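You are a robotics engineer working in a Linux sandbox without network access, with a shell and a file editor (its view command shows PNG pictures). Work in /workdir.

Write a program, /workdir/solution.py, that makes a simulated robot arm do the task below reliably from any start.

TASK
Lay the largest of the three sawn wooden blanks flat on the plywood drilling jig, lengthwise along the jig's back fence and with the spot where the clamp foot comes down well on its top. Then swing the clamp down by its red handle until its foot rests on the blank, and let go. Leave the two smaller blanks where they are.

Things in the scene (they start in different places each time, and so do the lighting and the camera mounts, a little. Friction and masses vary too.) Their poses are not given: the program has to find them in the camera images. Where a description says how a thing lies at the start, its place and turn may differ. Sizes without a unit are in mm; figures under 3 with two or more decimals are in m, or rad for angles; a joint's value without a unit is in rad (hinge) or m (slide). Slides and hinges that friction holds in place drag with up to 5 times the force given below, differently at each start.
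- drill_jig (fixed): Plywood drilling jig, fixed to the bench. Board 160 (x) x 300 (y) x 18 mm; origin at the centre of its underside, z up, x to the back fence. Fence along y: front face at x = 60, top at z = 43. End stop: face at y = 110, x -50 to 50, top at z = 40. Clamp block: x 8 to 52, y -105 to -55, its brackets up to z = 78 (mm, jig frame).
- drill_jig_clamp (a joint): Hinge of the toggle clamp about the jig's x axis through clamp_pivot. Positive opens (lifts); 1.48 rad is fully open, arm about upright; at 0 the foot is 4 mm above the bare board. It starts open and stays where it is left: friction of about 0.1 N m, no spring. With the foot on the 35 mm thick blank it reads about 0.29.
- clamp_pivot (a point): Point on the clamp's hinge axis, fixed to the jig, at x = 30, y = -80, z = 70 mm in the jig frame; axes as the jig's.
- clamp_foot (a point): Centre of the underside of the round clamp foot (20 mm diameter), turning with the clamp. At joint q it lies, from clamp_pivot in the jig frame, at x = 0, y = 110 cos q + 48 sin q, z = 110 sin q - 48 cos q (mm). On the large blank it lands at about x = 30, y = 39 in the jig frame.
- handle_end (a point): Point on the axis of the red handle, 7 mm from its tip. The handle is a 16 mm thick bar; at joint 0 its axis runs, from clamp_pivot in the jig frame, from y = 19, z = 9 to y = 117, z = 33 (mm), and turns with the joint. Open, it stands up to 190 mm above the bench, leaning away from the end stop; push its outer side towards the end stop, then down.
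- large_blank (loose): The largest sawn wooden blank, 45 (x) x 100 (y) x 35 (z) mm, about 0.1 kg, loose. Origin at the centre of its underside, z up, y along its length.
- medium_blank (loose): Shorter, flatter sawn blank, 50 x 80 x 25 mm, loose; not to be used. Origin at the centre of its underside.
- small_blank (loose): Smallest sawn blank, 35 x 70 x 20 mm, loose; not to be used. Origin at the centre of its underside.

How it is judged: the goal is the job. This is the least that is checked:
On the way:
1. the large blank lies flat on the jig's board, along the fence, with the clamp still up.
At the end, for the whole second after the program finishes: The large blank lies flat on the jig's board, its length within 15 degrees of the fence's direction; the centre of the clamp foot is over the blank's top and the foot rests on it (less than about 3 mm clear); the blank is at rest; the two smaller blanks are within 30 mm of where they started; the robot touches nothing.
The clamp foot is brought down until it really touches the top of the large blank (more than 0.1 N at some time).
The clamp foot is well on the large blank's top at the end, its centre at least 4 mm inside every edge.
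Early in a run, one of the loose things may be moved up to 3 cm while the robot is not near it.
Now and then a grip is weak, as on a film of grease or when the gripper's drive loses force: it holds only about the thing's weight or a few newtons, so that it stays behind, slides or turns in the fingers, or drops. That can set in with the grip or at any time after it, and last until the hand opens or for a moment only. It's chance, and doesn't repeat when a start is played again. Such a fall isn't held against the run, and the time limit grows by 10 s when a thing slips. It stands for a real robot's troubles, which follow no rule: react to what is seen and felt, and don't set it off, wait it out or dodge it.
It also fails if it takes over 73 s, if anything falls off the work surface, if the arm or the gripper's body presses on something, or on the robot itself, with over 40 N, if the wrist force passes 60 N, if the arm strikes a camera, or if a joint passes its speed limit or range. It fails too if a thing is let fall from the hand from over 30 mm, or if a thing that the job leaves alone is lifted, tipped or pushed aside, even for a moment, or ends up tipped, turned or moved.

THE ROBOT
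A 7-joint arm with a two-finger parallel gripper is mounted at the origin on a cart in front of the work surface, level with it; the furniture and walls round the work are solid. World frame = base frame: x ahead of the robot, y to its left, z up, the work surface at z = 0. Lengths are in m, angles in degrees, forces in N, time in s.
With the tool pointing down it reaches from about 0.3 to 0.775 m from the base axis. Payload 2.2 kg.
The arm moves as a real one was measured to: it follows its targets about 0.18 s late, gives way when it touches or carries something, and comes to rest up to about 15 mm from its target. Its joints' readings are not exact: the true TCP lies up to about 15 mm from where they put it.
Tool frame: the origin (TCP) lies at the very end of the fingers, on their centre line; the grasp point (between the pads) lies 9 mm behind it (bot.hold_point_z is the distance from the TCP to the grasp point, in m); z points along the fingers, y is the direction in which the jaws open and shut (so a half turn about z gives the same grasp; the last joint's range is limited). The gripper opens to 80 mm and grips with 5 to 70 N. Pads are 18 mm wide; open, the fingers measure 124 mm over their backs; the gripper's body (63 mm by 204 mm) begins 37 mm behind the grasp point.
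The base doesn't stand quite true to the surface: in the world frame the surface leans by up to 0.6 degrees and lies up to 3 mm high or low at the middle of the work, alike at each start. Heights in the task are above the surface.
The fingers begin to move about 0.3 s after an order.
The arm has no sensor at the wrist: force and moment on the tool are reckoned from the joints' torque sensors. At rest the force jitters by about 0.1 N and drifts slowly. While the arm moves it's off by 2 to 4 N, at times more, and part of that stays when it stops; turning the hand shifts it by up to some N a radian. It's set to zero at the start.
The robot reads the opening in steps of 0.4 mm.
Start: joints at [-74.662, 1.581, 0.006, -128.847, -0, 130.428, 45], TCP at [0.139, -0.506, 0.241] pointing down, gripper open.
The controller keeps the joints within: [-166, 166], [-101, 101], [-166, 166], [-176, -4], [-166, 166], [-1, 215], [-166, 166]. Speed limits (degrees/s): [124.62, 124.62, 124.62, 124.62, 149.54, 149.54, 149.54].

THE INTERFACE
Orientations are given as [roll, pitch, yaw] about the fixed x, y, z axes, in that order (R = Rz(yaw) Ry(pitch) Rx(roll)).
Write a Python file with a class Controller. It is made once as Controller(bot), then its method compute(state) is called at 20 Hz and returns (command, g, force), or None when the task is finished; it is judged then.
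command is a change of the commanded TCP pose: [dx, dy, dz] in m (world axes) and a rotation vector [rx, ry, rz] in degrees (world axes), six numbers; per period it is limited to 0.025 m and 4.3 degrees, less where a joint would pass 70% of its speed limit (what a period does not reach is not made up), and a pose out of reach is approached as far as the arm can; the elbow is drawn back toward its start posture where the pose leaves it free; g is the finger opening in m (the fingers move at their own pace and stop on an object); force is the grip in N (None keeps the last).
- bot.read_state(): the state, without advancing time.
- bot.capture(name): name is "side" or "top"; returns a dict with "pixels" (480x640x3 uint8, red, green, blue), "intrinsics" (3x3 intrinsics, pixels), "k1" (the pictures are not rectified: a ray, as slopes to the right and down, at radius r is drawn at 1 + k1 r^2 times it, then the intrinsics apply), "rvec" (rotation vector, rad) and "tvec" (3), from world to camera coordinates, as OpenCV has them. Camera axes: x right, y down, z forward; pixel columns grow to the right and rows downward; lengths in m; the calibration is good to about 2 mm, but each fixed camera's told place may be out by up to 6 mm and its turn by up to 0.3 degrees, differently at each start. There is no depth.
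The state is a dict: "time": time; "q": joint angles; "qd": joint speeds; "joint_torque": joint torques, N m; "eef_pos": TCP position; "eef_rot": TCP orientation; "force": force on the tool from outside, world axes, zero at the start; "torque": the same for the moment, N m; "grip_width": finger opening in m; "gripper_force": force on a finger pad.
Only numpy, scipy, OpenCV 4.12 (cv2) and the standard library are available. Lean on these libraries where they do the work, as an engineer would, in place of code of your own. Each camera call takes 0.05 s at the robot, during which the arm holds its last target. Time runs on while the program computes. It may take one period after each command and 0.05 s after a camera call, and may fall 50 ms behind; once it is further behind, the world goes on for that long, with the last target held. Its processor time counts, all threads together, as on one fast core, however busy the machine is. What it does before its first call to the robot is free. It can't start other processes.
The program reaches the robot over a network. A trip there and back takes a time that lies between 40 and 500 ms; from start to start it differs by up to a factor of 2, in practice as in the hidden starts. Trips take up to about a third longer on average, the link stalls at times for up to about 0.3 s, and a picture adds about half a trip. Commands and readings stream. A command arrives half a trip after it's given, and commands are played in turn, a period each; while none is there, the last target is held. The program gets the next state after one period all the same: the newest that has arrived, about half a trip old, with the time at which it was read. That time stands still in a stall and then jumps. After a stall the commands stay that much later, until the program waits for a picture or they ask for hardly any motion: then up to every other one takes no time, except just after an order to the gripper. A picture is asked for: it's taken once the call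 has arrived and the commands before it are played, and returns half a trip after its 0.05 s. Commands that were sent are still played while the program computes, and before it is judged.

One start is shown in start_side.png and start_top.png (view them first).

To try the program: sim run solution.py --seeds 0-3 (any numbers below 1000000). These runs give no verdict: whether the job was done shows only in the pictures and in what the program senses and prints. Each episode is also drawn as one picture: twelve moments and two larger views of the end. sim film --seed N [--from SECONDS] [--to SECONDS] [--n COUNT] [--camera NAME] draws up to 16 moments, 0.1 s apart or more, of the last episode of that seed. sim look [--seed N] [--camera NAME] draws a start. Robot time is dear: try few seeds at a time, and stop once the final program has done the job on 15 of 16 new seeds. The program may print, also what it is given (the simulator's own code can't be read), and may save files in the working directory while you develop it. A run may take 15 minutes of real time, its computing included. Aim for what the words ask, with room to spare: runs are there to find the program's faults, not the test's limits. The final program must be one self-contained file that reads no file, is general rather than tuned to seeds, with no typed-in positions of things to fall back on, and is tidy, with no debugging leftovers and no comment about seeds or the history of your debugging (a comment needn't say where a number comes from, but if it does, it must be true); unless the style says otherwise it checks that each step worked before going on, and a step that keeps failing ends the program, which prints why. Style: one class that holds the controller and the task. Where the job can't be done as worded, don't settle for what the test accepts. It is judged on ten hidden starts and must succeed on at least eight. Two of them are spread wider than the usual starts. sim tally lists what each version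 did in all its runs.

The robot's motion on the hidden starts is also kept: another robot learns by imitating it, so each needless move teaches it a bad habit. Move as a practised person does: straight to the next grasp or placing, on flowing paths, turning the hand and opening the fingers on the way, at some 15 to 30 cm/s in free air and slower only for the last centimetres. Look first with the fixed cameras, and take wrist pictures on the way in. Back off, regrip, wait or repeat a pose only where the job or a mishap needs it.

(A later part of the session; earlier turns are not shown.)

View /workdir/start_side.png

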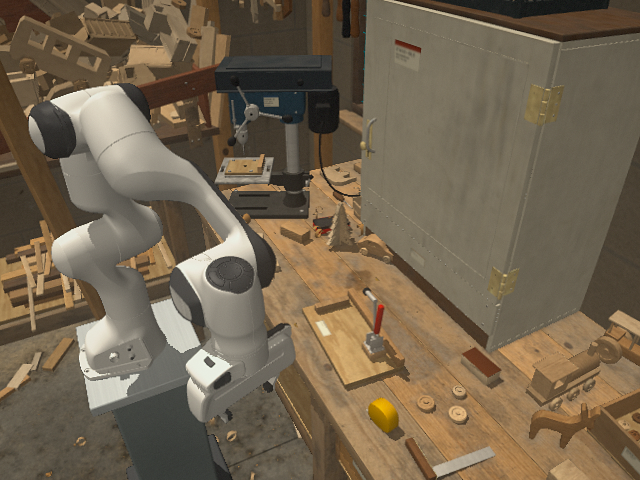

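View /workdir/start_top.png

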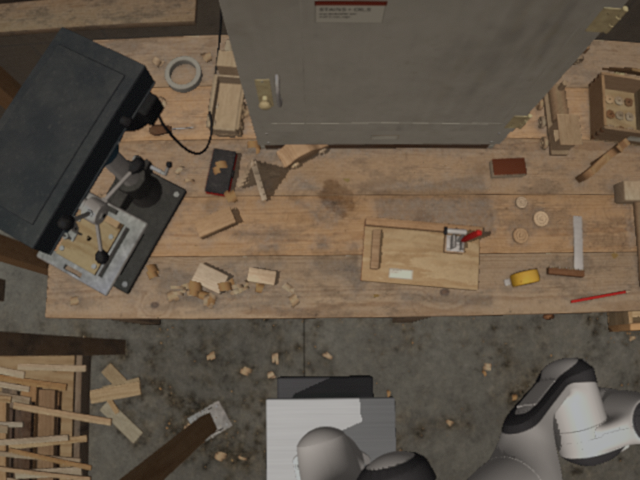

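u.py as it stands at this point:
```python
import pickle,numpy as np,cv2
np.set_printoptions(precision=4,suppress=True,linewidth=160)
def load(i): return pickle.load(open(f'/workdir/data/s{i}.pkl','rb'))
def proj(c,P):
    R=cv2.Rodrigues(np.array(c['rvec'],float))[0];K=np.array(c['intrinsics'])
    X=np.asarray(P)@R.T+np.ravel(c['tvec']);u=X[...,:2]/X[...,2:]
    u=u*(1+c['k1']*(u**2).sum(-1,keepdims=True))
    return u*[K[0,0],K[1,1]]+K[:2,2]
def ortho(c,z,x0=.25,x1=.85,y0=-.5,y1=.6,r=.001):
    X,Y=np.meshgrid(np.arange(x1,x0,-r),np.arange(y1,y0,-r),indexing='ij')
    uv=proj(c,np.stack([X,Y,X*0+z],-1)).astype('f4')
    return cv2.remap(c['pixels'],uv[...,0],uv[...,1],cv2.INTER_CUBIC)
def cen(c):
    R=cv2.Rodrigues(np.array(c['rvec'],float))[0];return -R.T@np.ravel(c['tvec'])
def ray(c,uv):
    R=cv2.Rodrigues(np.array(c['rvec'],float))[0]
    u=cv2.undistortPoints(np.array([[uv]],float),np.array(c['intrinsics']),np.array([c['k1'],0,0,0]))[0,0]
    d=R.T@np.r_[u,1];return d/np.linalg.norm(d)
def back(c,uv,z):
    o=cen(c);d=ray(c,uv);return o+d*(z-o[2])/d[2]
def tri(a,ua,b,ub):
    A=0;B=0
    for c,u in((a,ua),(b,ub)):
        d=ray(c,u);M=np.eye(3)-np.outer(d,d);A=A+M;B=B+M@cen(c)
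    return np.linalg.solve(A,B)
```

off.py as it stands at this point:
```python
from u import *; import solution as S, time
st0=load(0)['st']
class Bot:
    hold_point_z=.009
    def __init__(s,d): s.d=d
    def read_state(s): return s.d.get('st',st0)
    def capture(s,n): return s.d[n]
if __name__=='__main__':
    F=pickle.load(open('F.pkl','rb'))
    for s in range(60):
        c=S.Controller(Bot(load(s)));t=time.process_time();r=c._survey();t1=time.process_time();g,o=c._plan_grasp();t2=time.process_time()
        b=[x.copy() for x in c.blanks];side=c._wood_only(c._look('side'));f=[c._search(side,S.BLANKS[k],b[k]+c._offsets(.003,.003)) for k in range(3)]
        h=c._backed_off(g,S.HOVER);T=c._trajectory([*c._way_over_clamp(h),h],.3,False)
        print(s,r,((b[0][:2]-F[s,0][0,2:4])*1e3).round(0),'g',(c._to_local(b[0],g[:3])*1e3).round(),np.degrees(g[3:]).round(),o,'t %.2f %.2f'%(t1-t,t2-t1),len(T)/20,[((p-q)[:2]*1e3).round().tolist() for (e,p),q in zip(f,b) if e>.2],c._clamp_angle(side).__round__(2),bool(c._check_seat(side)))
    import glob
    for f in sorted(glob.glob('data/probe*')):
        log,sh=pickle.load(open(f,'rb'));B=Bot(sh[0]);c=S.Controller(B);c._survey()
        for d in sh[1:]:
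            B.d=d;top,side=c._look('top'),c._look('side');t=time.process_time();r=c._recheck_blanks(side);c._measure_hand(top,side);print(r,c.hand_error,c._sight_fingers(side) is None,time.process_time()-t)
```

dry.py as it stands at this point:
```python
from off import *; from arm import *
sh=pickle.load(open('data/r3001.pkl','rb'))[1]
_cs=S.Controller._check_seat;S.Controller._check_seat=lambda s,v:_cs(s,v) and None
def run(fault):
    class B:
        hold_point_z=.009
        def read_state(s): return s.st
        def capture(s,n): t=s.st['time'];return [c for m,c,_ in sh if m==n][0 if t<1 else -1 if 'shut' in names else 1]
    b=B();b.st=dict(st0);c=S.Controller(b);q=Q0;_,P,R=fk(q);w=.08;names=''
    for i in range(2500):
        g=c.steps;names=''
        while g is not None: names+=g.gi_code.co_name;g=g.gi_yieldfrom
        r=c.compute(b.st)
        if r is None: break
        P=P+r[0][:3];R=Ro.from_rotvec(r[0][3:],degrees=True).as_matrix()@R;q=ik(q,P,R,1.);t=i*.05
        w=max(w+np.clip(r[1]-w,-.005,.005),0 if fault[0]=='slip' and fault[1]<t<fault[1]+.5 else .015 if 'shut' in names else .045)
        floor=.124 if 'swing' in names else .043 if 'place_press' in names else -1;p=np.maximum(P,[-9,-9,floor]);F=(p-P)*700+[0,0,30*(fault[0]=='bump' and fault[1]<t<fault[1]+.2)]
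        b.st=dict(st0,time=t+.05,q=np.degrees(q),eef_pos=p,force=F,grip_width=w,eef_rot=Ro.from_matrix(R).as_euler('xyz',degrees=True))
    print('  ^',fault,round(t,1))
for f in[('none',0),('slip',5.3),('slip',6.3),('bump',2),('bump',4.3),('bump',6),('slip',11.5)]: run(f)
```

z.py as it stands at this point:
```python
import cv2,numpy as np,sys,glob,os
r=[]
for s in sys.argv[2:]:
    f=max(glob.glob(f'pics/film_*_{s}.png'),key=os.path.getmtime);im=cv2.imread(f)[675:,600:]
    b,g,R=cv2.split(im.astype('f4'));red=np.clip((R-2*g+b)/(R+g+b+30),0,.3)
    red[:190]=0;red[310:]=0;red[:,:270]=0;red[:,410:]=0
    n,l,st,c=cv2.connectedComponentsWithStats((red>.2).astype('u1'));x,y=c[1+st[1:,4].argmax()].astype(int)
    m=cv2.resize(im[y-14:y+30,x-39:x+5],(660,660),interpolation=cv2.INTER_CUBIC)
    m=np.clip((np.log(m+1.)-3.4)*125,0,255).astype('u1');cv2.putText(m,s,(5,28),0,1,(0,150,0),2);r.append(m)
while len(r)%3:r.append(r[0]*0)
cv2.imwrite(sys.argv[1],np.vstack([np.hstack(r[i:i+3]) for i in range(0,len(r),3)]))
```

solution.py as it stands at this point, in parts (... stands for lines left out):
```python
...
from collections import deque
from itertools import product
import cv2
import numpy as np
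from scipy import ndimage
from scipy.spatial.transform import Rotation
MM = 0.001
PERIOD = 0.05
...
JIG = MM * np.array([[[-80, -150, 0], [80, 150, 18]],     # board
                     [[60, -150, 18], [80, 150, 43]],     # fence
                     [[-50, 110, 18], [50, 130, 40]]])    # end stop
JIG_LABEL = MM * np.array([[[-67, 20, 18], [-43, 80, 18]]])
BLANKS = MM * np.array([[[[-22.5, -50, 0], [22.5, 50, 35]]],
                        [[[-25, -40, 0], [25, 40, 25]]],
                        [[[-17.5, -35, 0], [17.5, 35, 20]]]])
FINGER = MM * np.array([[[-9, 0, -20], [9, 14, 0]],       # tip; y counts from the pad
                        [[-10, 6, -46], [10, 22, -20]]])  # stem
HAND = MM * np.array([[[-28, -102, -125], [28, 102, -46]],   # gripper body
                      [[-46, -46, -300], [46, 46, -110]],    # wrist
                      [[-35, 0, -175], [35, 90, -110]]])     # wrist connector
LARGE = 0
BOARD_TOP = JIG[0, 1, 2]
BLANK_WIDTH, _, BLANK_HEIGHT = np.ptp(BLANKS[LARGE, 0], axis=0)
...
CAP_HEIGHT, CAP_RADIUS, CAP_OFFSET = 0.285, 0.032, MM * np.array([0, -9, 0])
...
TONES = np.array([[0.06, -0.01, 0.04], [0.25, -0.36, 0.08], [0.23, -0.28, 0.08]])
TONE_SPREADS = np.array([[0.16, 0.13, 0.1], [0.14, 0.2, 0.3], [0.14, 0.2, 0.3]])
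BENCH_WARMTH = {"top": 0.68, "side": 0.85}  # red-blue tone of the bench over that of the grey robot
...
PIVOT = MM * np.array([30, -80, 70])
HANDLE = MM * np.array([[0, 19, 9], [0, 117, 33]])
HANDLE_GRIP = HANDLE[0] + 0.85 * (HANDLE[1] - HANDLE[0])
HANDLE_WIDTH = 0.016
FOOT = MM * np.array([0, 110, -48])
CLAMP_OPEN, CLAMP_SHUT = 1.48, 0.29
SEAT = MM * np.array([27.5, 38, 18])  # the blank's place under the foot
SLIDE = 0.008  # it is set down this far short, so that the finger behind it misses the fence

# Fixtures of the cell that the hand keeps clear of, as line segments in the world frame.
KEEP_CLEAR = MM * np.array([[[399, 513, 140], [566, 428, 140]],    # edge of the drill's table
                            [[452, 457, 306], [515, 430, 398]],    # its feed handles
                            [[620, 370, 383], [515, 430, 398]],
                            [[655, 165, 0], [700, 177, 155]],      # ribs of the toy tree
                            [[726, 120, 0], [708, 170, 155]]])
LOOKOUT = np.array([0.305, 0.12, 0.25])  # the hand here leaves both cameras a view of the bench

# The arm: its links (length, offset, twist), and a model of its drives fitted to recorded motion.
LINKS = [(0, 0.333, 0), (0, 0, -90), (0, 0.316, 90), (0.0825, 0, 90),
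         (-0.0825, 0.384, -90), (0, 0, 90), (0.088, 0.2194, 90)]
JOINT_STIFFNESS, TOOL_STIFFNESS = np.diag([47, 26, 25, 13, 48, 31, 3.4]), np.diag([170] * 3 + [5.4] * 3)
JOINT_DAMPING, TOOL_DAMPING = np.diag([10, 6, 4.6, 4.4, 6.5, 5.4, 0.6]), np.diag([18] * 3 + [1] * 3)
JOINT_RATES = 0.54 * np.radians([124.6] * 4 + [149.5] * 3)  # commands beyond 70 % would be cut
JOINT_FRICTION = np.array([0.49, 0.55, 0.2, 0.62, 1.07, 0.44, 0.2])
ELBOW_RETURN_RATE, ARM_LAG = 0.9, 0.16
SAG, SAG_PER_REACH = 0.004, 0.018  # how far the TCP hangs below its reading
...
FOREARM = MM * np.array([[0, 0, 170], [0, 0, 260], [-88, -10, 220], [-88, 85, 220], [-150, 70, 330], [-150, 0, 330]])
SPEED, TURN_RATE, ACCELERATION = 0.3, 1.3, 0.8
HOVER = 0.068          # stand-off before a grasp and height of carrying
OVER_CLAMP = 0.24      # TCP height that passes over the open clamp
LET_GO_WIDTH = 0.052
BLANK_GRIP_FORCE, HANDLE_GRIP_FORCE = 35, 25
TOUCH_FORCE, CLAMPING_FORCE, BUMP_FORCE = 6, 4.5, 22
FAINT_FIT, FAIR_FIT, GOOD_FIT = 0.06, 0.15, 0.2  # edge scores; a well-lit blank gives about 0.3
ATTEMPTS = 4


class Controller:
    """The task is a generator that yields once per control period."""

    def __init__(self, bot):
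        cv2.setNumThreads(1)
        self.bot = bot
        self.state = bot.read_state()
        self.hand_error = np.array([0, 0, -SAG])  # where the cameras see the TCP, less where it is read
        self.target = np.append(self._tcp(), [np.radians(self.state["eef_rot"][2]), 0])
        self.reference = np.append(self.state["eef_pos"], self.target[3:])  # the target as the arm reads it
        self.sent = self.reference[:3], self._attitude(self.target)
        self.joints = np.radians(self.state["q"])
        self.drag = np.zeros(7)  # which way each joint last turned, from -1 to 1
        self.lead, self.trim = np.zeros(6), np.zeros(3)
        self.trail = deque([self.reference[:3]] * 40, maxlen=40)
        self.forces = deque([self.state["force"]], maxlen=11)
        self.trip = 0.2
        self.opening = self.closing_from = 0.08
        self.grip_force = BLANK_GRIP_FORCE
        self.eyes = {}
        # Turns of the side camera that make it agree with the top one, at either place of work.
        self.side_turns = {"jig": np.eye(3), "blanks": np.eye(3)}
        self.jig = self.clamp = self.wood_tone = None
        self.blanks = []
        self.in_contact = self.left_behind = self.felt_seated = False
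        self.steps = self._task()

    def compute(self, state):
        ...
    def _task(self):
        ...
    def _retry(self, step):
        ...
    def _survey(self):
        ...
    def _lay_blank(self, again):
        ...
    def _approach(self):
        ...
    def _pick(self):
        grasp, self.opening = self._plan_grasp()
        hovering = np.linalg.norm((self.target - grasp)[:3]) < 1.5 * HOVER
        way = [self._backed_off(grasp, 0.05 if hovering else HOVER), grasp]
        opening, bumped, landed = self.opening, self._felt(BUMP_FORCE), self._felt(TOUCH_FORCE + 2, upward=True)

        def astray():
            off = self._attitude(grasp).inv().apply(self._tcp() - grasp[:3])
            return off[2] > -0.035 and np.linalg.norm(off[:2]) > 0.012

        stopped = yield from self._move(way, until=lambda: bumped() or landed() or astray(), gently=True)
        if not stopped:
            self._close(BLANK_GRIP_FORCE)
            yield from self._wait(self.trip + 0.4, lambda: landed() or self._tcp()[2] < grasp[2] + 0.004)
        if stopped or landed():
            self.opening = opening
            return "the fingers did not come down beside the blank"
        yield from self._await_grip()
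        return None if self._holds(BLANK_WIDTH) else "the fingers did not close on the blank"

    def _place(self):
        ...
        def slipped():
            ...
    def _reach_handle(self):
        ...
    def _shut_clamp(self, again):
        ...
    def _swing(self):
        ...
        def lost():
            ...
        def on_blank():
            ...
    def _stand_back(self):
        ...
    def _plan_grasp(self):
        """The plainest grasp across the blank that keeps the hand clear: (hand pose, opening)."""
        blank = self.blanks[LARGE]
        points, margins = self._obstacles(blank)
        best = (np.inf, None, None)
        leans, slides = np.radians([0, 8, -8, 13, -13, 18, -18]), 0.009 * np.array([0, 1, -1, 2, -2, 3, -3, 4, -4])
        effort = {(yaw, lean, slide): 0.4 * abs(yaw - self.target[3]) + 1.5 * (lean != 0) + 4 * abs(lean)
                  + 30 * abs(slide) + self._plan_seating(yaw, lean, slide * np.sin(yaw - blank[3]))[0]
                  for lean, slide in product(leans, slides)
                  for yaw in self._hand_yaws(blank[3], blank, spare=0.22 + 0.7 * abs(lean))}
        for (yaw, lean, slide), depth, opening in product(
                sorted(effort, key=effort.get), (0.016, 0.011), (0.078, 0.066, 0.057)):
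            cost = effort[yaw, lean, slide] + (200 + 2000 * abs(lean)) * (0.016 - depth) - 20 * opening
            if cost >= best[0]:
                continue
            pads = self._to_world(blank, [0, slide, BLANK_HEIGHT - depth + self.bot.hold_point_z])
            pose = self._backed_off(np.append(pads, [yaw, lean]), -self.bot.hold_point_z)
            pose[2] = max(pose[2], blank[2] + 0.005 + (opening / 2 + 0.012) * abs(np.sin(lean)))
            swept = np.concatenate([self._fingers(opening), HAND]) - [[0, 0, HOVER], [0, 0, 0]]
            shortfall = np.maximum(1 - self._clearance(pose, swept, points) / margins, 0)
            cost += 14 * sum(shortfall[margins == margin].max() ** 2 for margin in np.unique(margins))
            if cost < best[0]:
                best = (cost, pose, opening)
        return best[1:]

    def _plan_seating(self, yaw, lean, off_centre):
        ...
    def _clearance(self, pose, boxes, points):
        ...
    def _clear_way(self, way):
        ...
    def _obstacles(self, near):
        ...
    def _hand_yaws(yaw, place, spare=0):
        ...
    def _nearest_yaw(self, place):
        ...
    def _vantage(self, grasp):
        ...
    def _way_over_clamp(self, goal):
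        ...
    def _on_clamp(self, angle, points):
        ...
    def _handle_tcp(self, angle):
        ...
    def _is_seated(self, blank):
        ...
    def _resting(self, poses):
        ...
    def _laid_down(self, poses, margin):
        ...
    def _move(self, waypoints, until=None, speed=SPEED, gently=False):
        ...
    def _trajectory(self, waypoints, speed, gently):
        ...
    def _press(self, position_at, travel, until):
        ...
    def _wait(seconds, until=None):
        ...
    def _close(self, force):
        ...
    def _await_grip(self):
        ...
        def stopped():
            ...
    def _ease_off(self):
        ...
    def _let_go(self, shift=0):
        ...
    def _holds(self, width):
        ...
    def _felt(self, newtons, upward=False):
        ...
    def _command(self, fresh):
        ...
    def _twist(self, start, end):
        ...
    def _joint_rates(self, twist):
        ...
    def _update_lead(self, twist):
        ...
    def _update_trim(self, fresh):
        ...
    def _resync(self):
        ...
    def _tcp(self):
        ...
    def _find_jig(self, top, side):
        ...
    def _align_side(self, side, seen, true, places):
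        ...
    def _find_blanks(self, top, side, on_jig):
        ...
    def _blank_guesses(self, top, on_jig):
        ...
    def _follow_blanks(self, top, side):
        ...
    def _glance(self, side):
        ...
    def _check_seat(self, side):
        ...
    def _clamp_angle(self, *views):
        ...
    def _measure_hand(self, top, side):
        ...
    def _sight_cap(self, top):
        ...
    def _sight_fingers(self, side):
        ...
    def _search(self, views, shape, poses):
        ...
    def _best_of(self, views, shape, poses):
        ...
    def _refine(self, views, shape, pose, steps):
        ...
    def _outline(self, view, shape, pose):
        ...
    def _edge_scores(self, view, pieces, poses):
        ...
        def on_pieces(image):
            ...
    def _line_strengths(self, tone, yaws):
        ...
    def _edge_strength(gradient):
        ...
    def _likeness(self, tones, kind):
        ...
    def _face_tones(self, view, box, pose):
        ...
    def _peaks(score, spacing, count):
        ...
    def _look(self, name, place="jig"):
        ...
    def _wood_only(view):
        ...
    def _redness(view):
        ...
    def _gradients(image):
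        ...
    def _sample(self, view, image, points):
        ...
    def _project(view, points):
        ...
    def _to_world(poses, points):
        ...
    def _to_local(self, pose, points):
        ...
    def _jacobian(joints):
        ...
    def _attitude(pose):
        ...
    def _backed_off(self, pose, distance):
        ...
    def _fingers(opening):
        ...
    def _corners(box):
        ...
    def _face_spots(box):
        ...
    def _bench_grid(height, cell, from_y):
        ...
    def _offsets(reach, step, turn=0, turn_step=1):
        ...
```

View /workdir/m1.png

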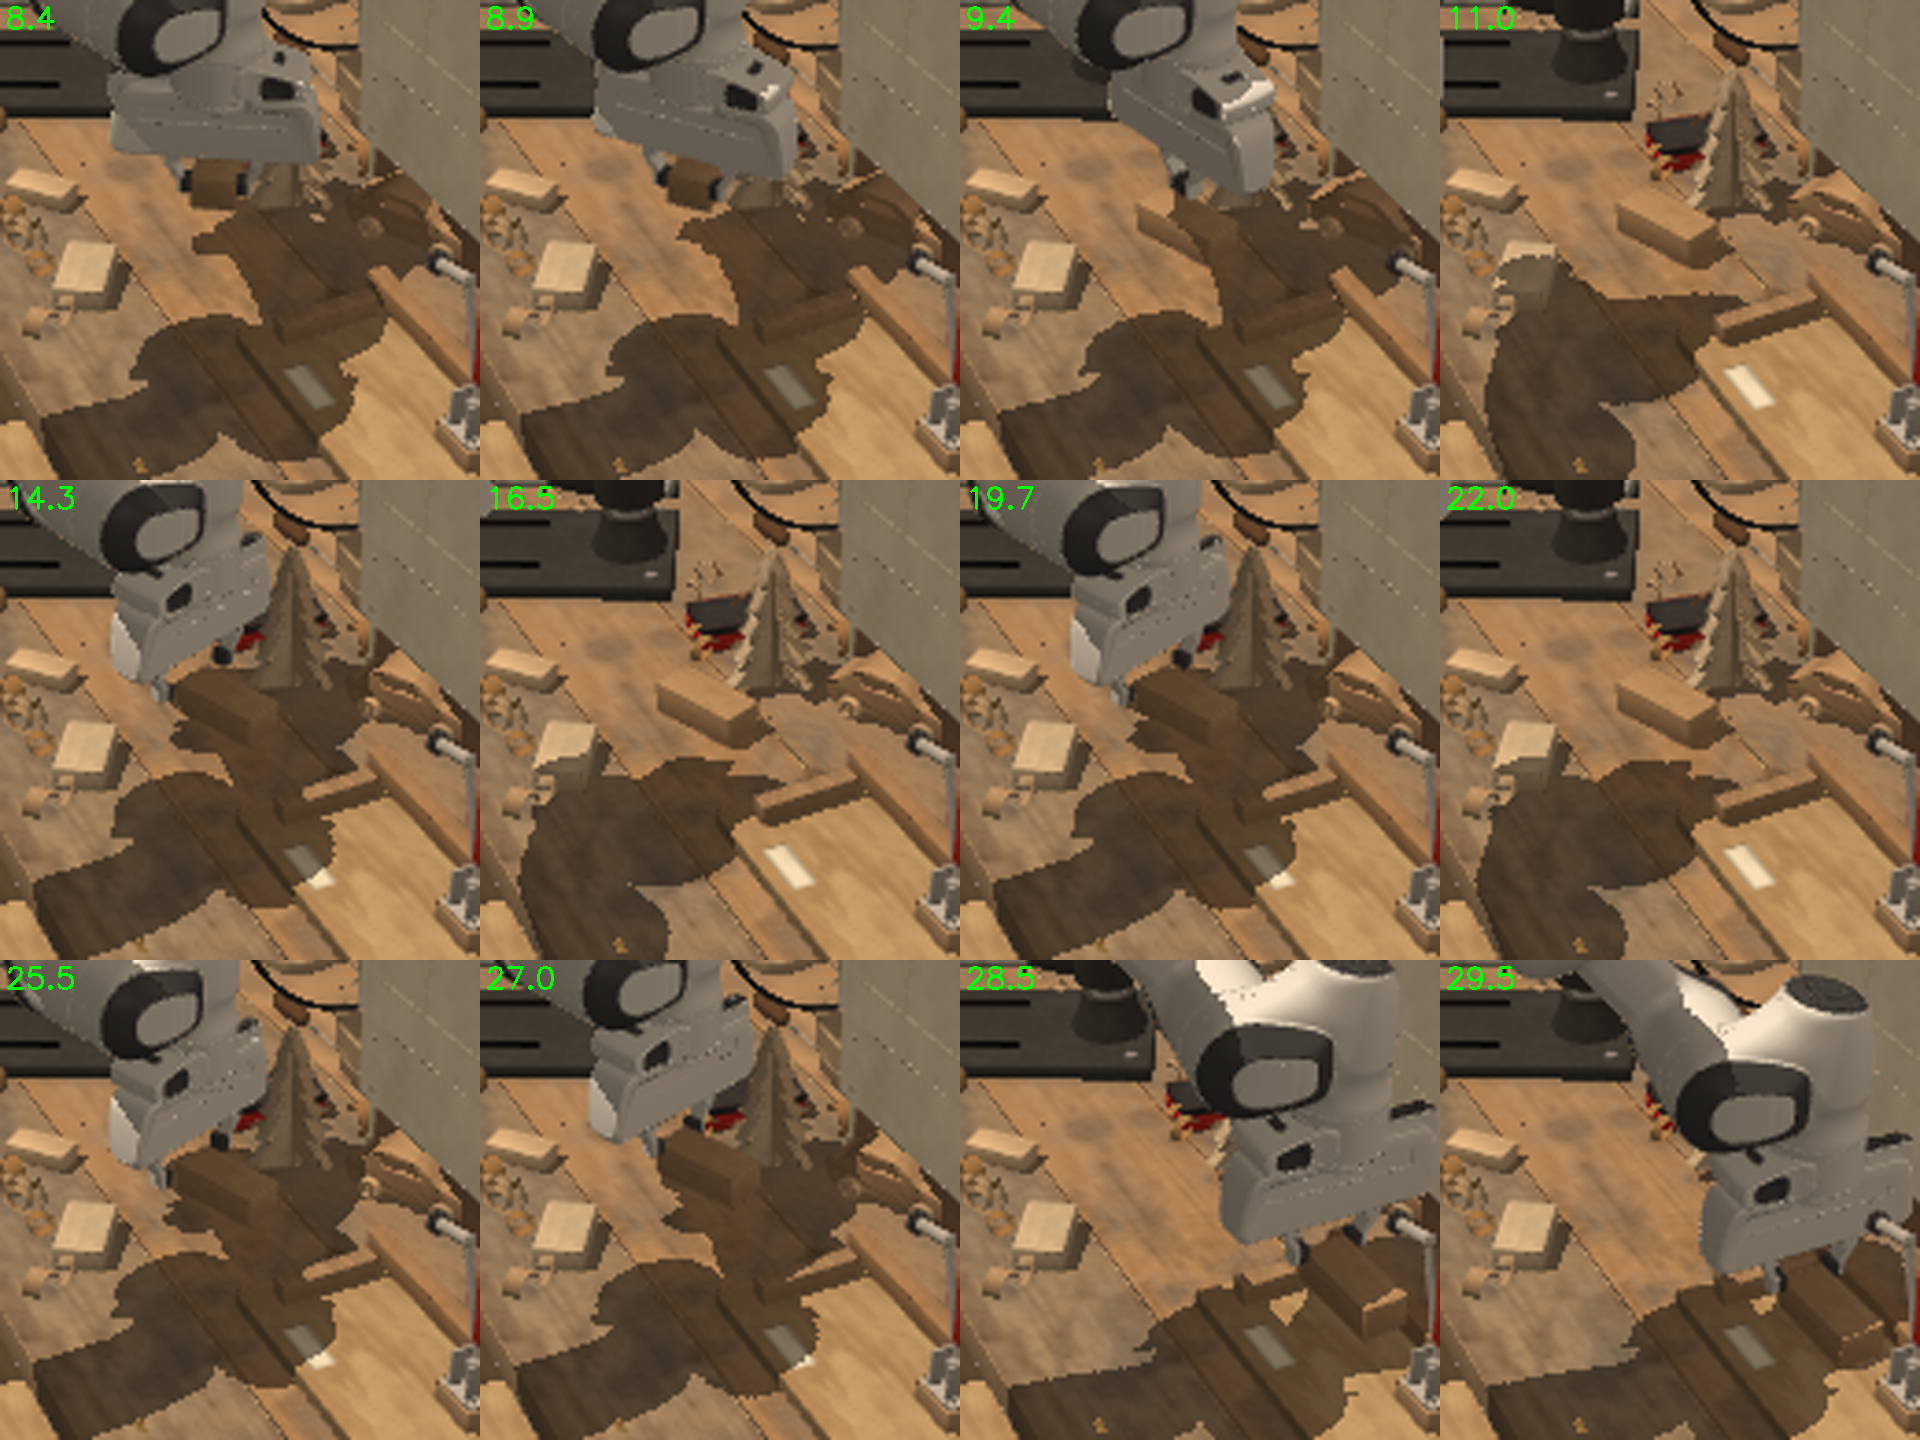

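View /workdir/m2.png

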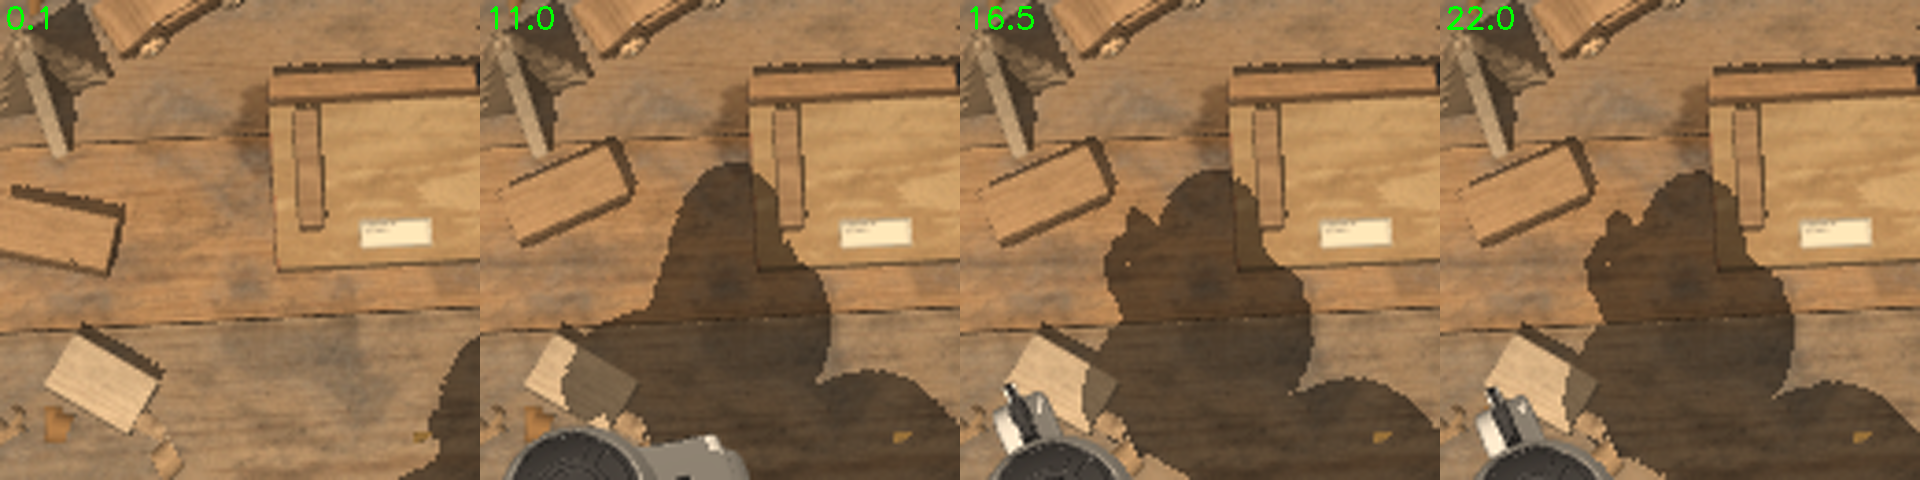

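```bash
cd /workdir && cat > tr.py <<'E'
from u import *
L=np.array([[[655,165,0],[700,177,155]],[[726,120,0],[708,170,155]],[[698,236,0],[704,186,155]]])*1e-3
rows=[]
for n in('top','side'):
    r=[]
    for s in (1,4,8,15):
        c=load(s)[n];u=proj(c,[.71,.178,.06]).astype(int)-40
        m=cv2.resize(c['pixels'][u[1]:u[1]+80,u[0]:u[0]+80,::-1],(480,480),interpolation=cv2.INTER_CUBIC);m=cv2.convertScaleAbs(m,alpha=1.4)
        for l in L:
            for p in (proj(c,l)-u+.5)*6: cv2.circle(m,p.astype(int).tolist(),4,(0,255,0),-1)
        r.append(m)
    rows.append(np.hstack(r))
cv2.imwrite('m.png',np.vstack(rows))
E
python3 tr.py; cat jt.py
```

View /workdir/m.png

```text
from off import *; from arm import *
import io,contextlib
rng=np.random.default_rng(1);O=[]
for s in range(60):
    c=S.Controller(Bot(load(s)));c._survey();info={}
    def task():
        g,o=c._plan_grasp();v=c._vantage(g);yield from c._move([*c._way_over_clamp(v),v]);yield from c._wait(.5)
        t=time.process_time();g,o=c._plan_grasp();info['t']=time.process_time()-t;info['g']=g;info['o']=o;info['v']=v;h=c._backed_off(g,S.HOVER)
        yield from c._move([h,g],gently=True);yield from c._wait(.8)
        held=c._to_local([*c.blanks[0][:3],g[3]],g[:3]);_,y,l,a=c._plan_seating(g[3],g[4],held[0]);p=np.r_[c._to_world(c.jig,S.SEAT+[0,a,held[2]]),y,l];info['p']=[held[0]*1e3,np.degrees(y-g[3]),np.degrees(l)]
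        yield from c._move(c._clear_way([h,c._backed_off(p,.05),p]),gently=True);info['T']=n/20
        yield from c._stand_back();yield from c._wait(.5);yield from c._move([h,g],gently=True)
    c.steps=task();q=Q0;_,P,R=fk(q);Q=[];n=0;cl=[]
    K=np.vstack([np.linspace(a,b,30) for a,b in S.KEEP_CLEAR]);C=np.vstack([c._on_clamp(c.clamp,np.linspace(a,b,15)) for a,b in(S.HANDLE*1.06,(S.FOOT+[0,.01,0],S.HANDLE[1]))])
    while 1:
        n+=1
        with contextlib.redirect_stdout(io.StringIO()): r=c.compute(dict(st0,time=0,q=np.degrees(q),eef_pos=c.reference[:3]))
        if r is None: break
        P=P+r[0][:3];R=Ro.from_rotvec(r[0][3:],degrees=True).as_matrix()@R;q=ik(q,P,R,1.);Q.append(np.degrees(q));cl.append([c._clearance(c.target,S.HAND,X).min() for X in(K,C)])
    Q=np.array(Q);V=abs(np.diff(Q,axis=0))*20/([124.6]*4+[149.5]*3)
    print(s,'v%.2f j%d @%.1f'%(V.max(),V.max(0).argmax()+1,V.max(1).argmax()/20),abs(Q).max(0)[[3,5,6]].round(),info['v'][:3].round(2),round(info['g'][2]*1e3),np.degrees(info['g'][3:]).round(),info['o'],np.round(info['p']),(np.min(cl,0)*1e3).round(),'%.2f'%info['t'],info['T'])
```

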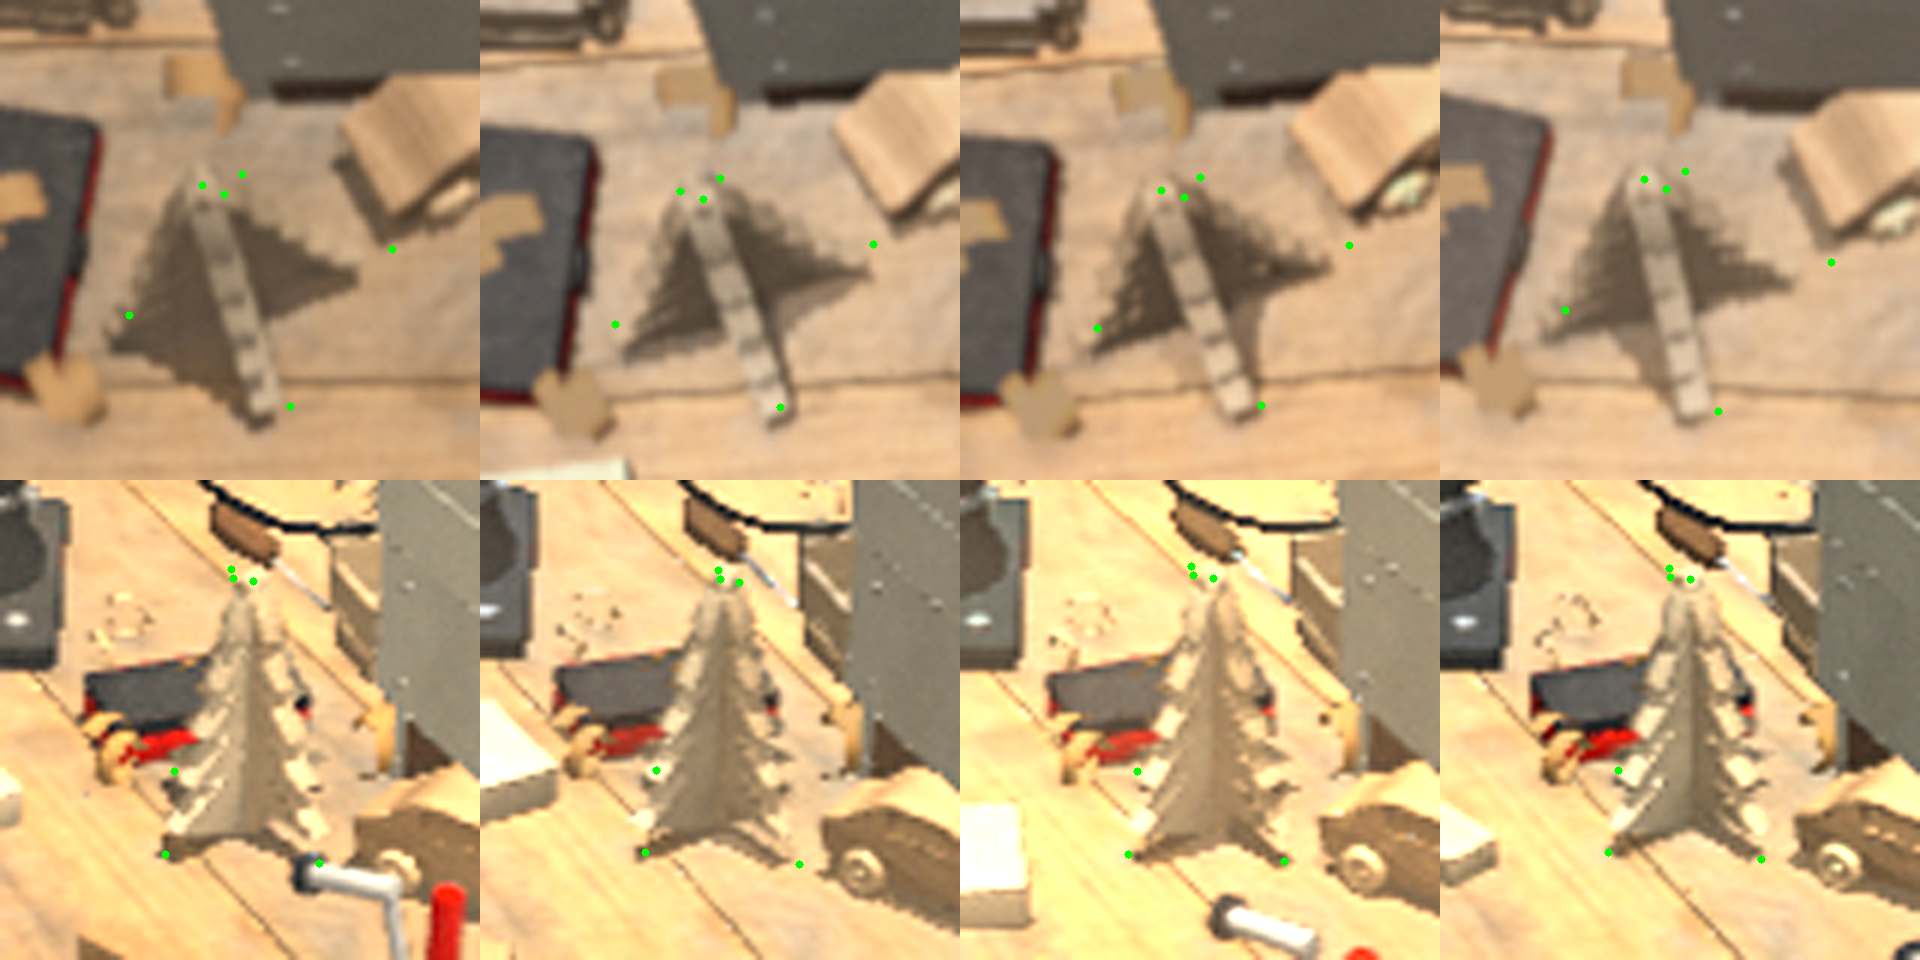

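```bash
cd /workdir && cp solution.py v16.py; cat > tp.py <<'E'
from off import *
c=S.Controller(Bot(load(1)));c._survey();c.jig[:4]=[.63,-.15,0,.02];c.blanks[1][:2]=[.46,.14];c.blanks[2][:2]=[.47,.3];c.target[:]=[*S.LOOKOUT,1.2,0]
T=np.array([[[655,165,0],[700,177,155]],[[726,120,0],[708,170,155]],[[692,239,0],[704,186,155]],[[674,202,0],[702,181,155]],[[690,142,0],[704,173,155]]])*1e-3
for x,y,a in[(.611,.147,24),(.615,.15,24),(.606,.147,24),(.6,.18,0),(.59,.2,20),(.6,.13,-10),(.61,.22,-20)]:
    c.blanks[0]=np.array([x,y,0,np.radians(a),0,0])
    for k in range(2 if hasattr(c,'blocked') else 1):
        t=time.process_time();g,o=c._plan_grasp();t=time.process_time()-t
        print((x,y,a),(c._to_local(c.blanks[0],g[:3])*1e3).round(),np.degrees(g[3:]).round(),o,[round(1e3*c._clearance(g,np.concatenate([S.HAND,c._fingers(o)]),np.linspace(*l,30)).min()) for l in T],'%.2f'%t)
        if hasattr(c,'blocked'): c.blocked=[] if k else [g]
E
export OMP_NUM_THREADS=1; python3 tp.py; python3 jt.py > jt_old.txt
python3 - <<'E'
s=open('solution.py').read()
def rep(a,b):
    global s
    assert s.count(a)==1,a
    s=s.replace(a,b)
rep("""                            [[726, 120, 0], [708, 170, 155]]])""","""                            [[692, 239, 0], [704, 186, 155]],
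                            [[726, 120, 0], [708, 170, 155]]])""")
rep("""        self.blanks = []
""","""        self.blanks = []
        self.blocked = []  # grasps that the hand could not get down to
""")
rep("""            self.opening = opening
            return""","""            self.opening = opening
            self.blocked.append(grasp)
            return""")
rep("""for margin in np.unique(margins))
""","""for margin in np.unique(margins))
            cost += 5 * sum(np.all(abs(pose - tried) < [0.012, 0.012, 0.012, 0.1, 0.05]) for tried in self.blocked)
""")
rep("ATTEMPTS = 4","ATTEMPTS = 5")
open('solution.py','w').write(s)
E
echo; python3 tp.py; python3 jt.py > jt_new.txt; diff <(awk '{$(NF-1)="";print}' jt_old.txt) <(awk '{$(NF-1)="";print}' jt_new.txt); wc -l jt_new.txt
```

```text
(0.611, 0.147, 24) [ 0. 36. 19.] [-66.   0.] 0.078 [12, 26, 1, -3, 22] 0.02
(0.615, 0.15, 24) [ 0. 36. 19.] [-66.   0.] 0.078 [13, 28, -3, -2, 23] 0.01
(0.606, 0.147, 24) [ 0. 36. 19.] [-66.   0.] 0.078 [14, 28, 5, -1, 24] 0.01
(0.6, 0.18, 0) [ 2. 36. 19.] [ 90. -13.] 0.078 [13, 28, 7, 0, 20] 0.02
(0.59, 0.2, 20) [ 0.  9. 19.] [110.   0.] 0.078 [32, 43, 4, 17, 38] 0.00
(0.6, 0.13, -10) [ -0. -18.  19.] [80.  0.] 0.078 [30, 17, 47, 42, 27] 0.01
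(0.61, 0.22, -20) [ 1. 36. 19.] [70. -8.] 0.078 [16, 24, -8, 8, 20] 0.01

(0.611, 0.147, 24) [ 2. 36. 19.] [114. -13.] 0.078 [13, 26, 13, 1, 22] 0.03
(0.611, 0.147, 24) [ 3. 36. 21.] [114. -18.] 0.078 [13, 28, 16, 5, 24] 0.04
(0.615, 0.15, 24) [ 3. 36. 21.] [114. -18.] 0.078 [14, 28, 12, 3, 23] 0.04
(0.615, 0.15, 24) [ 3. 36. 21.] [-66.  18.] 0.078 [14, 28, 12, 3, 23] 0.05
(0.606, 0.147, 24) [ 1. 36. 19.] [114.  -8.] 0.078 [14, 27, 14, 1, 20] 0.02
(0.606, 0.147, 24) [ 2. 36. 19.] [114. -13.] 0.078 [15, 28, 17, 2, 24] 0.03
(0.6, 0.18, 0) [ 3. 36. 21.] [ 90. -18.] 0.078 [13, 32, 11, 6, 22] 0.02
(0.6, 0.18, 0) [ 2. 36. 19.] [ 90. -13.] 0.078 [13, 28, 7, 0, 20] 0.04
(0.59, 0.2, 20) [ 0. 27. 19.] [110.   0.] 0.078 [39, 55, 16, 33, 49] 0.01
(0.59, 0.2, 20) [ 0. 27. 19.] [-70.   0.] 0.078 [39, 55, 16, 33, 49] 0.01
(0.6, 0.13, -10) [ -0. -18.  19.] [80.  0.] 0.078 [30, 17, 47, 42, 27] 0.01
(0.6, 0.13, -10) [  0. -36.  19.] [80.  0.] 0.078 [45, 31, 63, 58, 41] 0.01
(0.61, 0.22, -20) [ 3. 18. 21.] [ 70. -18.] 0.078 [8, 33, 3, 1, 16] 0.04
(0.61, 0.22, -20) [ 3. 36. 21.] [ 70. -18.] 0.078 [21, 36, 3, 9, 27] 0.04
60 jt_new.txt
```

```bash
cd /workdir && python3 - <<'E'
s=open('solution.py').read()
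def rep(a,b):
    global s
    assert s.count(a)==1,a
    s=s.replace(a,b)
rep("# grasps that the hand could not get down to","# where the gripper's body could not get to for a grasp")
rep("self.blocked.append(grasp)","self.blocked.append(self._backed_off(grasp, 0.1)[:3])")
rep("np.all(abs(pose - tried) < [0.012, 0.012, 0.012, 0.1, 0.05]) for tried in self.blocked","np.linalg.norm(self._backed_off(pose, 0.1)[:3] - at) < 0.007 for at in self.blocked")
open('solution.py','w').write(s)
E
sed -i 's/else \[g\]/else [c._backed_off(g,.1)[:3]]/' tp.py; OMP_NUM_THREADS=1 python3 tp.py | head -4; awk 'length>120{print FNR}' solution.py
OMP_NUM_THREADS=1 python3 dry.py | grep -c Done && sim run solution.py --seeds 300-305 | grep -v drawn; sim tally | tail -1; python3 z.py m1.png 300 301 302 303 304 305
```

View /workdir/m1.png

```text
(0.611, 0.147, 24) [ 2. 36. 19.] [114. -13.] 0.078 [13, 26, 13, 1, 22] 0.03
(0.611, 0.147, 24) [ 3. 36. 21.] [114. -18.] 0.078 [13, 28, 16, 5, 24] 0.04
(0.615, 0.15, 24) [ 3. 36. 21.] [114. -18.] 0.078 [14, 28, 12, 3, 23] 0.04
(0.615, 0.15, 24) [ 2. 36. 19.] [114. -13.] 0.078 [14, 26, 9, 1, 19] 0.06
7
seed 300: ran (18.12 s, 0.6 s of it while the program computed)
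  peaks (forces smoothed over 0.04 s; joint_speed as a share of its limit): {'wrist_N': 17.52, 'joint_speed': 0.43}
  printed:
    Done: the large blank is clamped.
seed 301: ran (18.05 s, 0.59 s of it while the program computed)
  peaks (forces smoothed over 0.04 s; joint_speed as a share of its limit): {'wrist_N': 17.44, 'joint_speed': 0.58}
  printed:
    Done: the large blank is clamped.
seed 302: ran (6.02 s, 2.23 s of it while the program computed)
  peaks (forces smoothed over 0.04 s; joint_speed as a share of its limit): {'wrist_N': 0.1, 'joint_speed': 0.0}
  printed:
    Stopped: the large blank is not to be seen.
seed 303: ran (18.3 s, 0.57 s of it while the program computed)
  peaks (forces smoothed over 0.04 s; joint_speed as a share of its limit): {'wrist_N': 15.0, 'joint_speed': 0.43}
  printed:
    Done: the large blank is clamped.
seed 304: ran (18.38 s, 0.61 s of it while the program computed)
  peaks (forces smoothed over 0.04 s; joint_speed as a share of its limit): {'wrist_N': 15.33, 'joint_speed': 0.5}
  printed:
    Done: the large blank is clamped.
seed 305: ran (18.94 s, 0.57 s of it while the program computed)
  peaks (forces smoothed over 0.04 s; joint_speed as a share of its limit): {'wrist_N': 19.29, 'joint_speed': 0.54}
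  printed:
    Done: the large blank is clamped.
6 run
version 17, solution.py as it stands: 6 runs, on seeds 300-305; peak wrist force 19 N, highest fall 0 mm, largest shift of a thing to be left alone 0 mm
Traceback (most recent call last):
  File "/workdir/z.py", line 4, in <module>
    f=max(glob.glob(f'pics/film_*_{s}.png'),key=os.path.getmtime);im=cv2.imread(f)[675:,600:]
ValueError: max() iterable argument is empty
```

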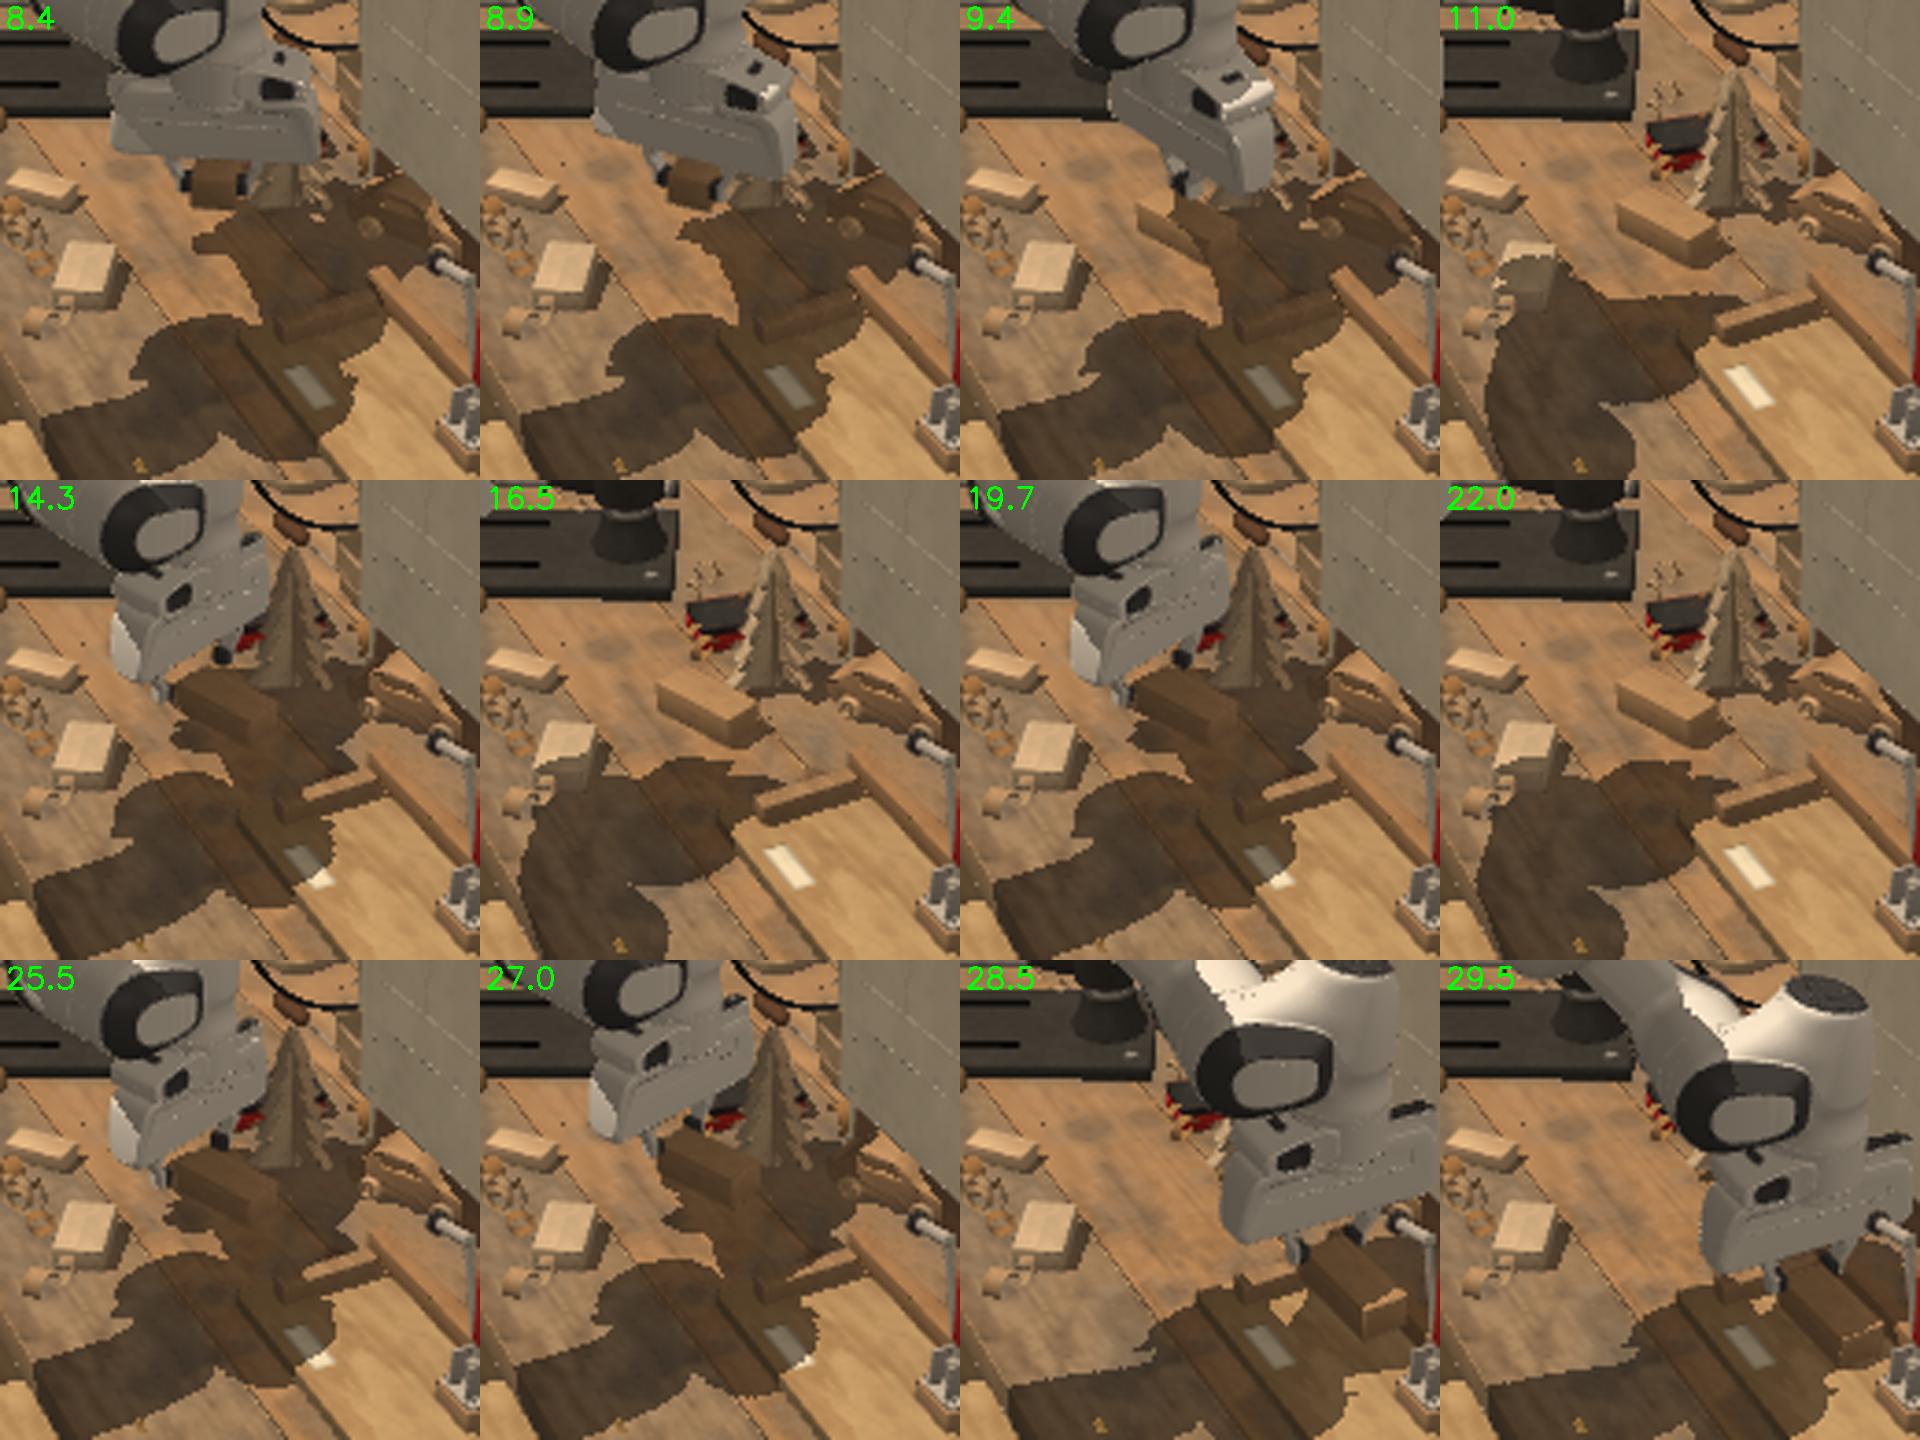

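```bash
cd /workdir && ls pics | grep _30; sim look --seed 302 --camera top; sim look --seed 302 --camera side; cat grab.py; ls; grep -l "sim look\|look_" *.py *.sh
```

```text
film_73_300.png
film_73_301.png
film_73_303.png
film_73_304.png
film_73_305.png
picture: /workdir/pics/look_130.png
picture: /workdir/pics/look_131.png
import pickle, time, os, numpy as np
class Controller:
    def __init__(s, bot): s.bot=bot
    def compute(s, st):
        d={'st':st}
        for k,n in (('top','top'),('side','side'),('top2','top')):
            d[k]=s.bot.capture(n); print(k, s.bot.read_state()['time'])
        i=len([f for f in os.listdir('/workdir/data') if f.startswith('g')])
        pickle.dump(d,open(f'/workdir/data/g{int(d["top"]["pixels"].sum())}.pkl','wb'))
        print(int(d["top"]["pixels"].sum()))
        return None
F.pkl
arm.py
armx.npy
clr.py
cmp.py
cs.py
data
dbg.py
dbg_tail.py
dry.py
ed.py
ends.py
ends2.py
fit.py
fit2.py
grab.py
inj.py
inj2.py
jt.py
jt_new.txt
jt_old.txt
lg.py
looks
m.png
m1.png
m2.png
m3.png
ms.py
off.py
out.txt
pics
probe.py
rd.sh
reg.py
rp.py
seq.py
shots.py
solution.py
start_side.png
start_top.png
t1.py
t2.py
t3.py
t5.py
tp.py
tr.py
u.py
v13.py
v16.py
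vis.py
z.py
```

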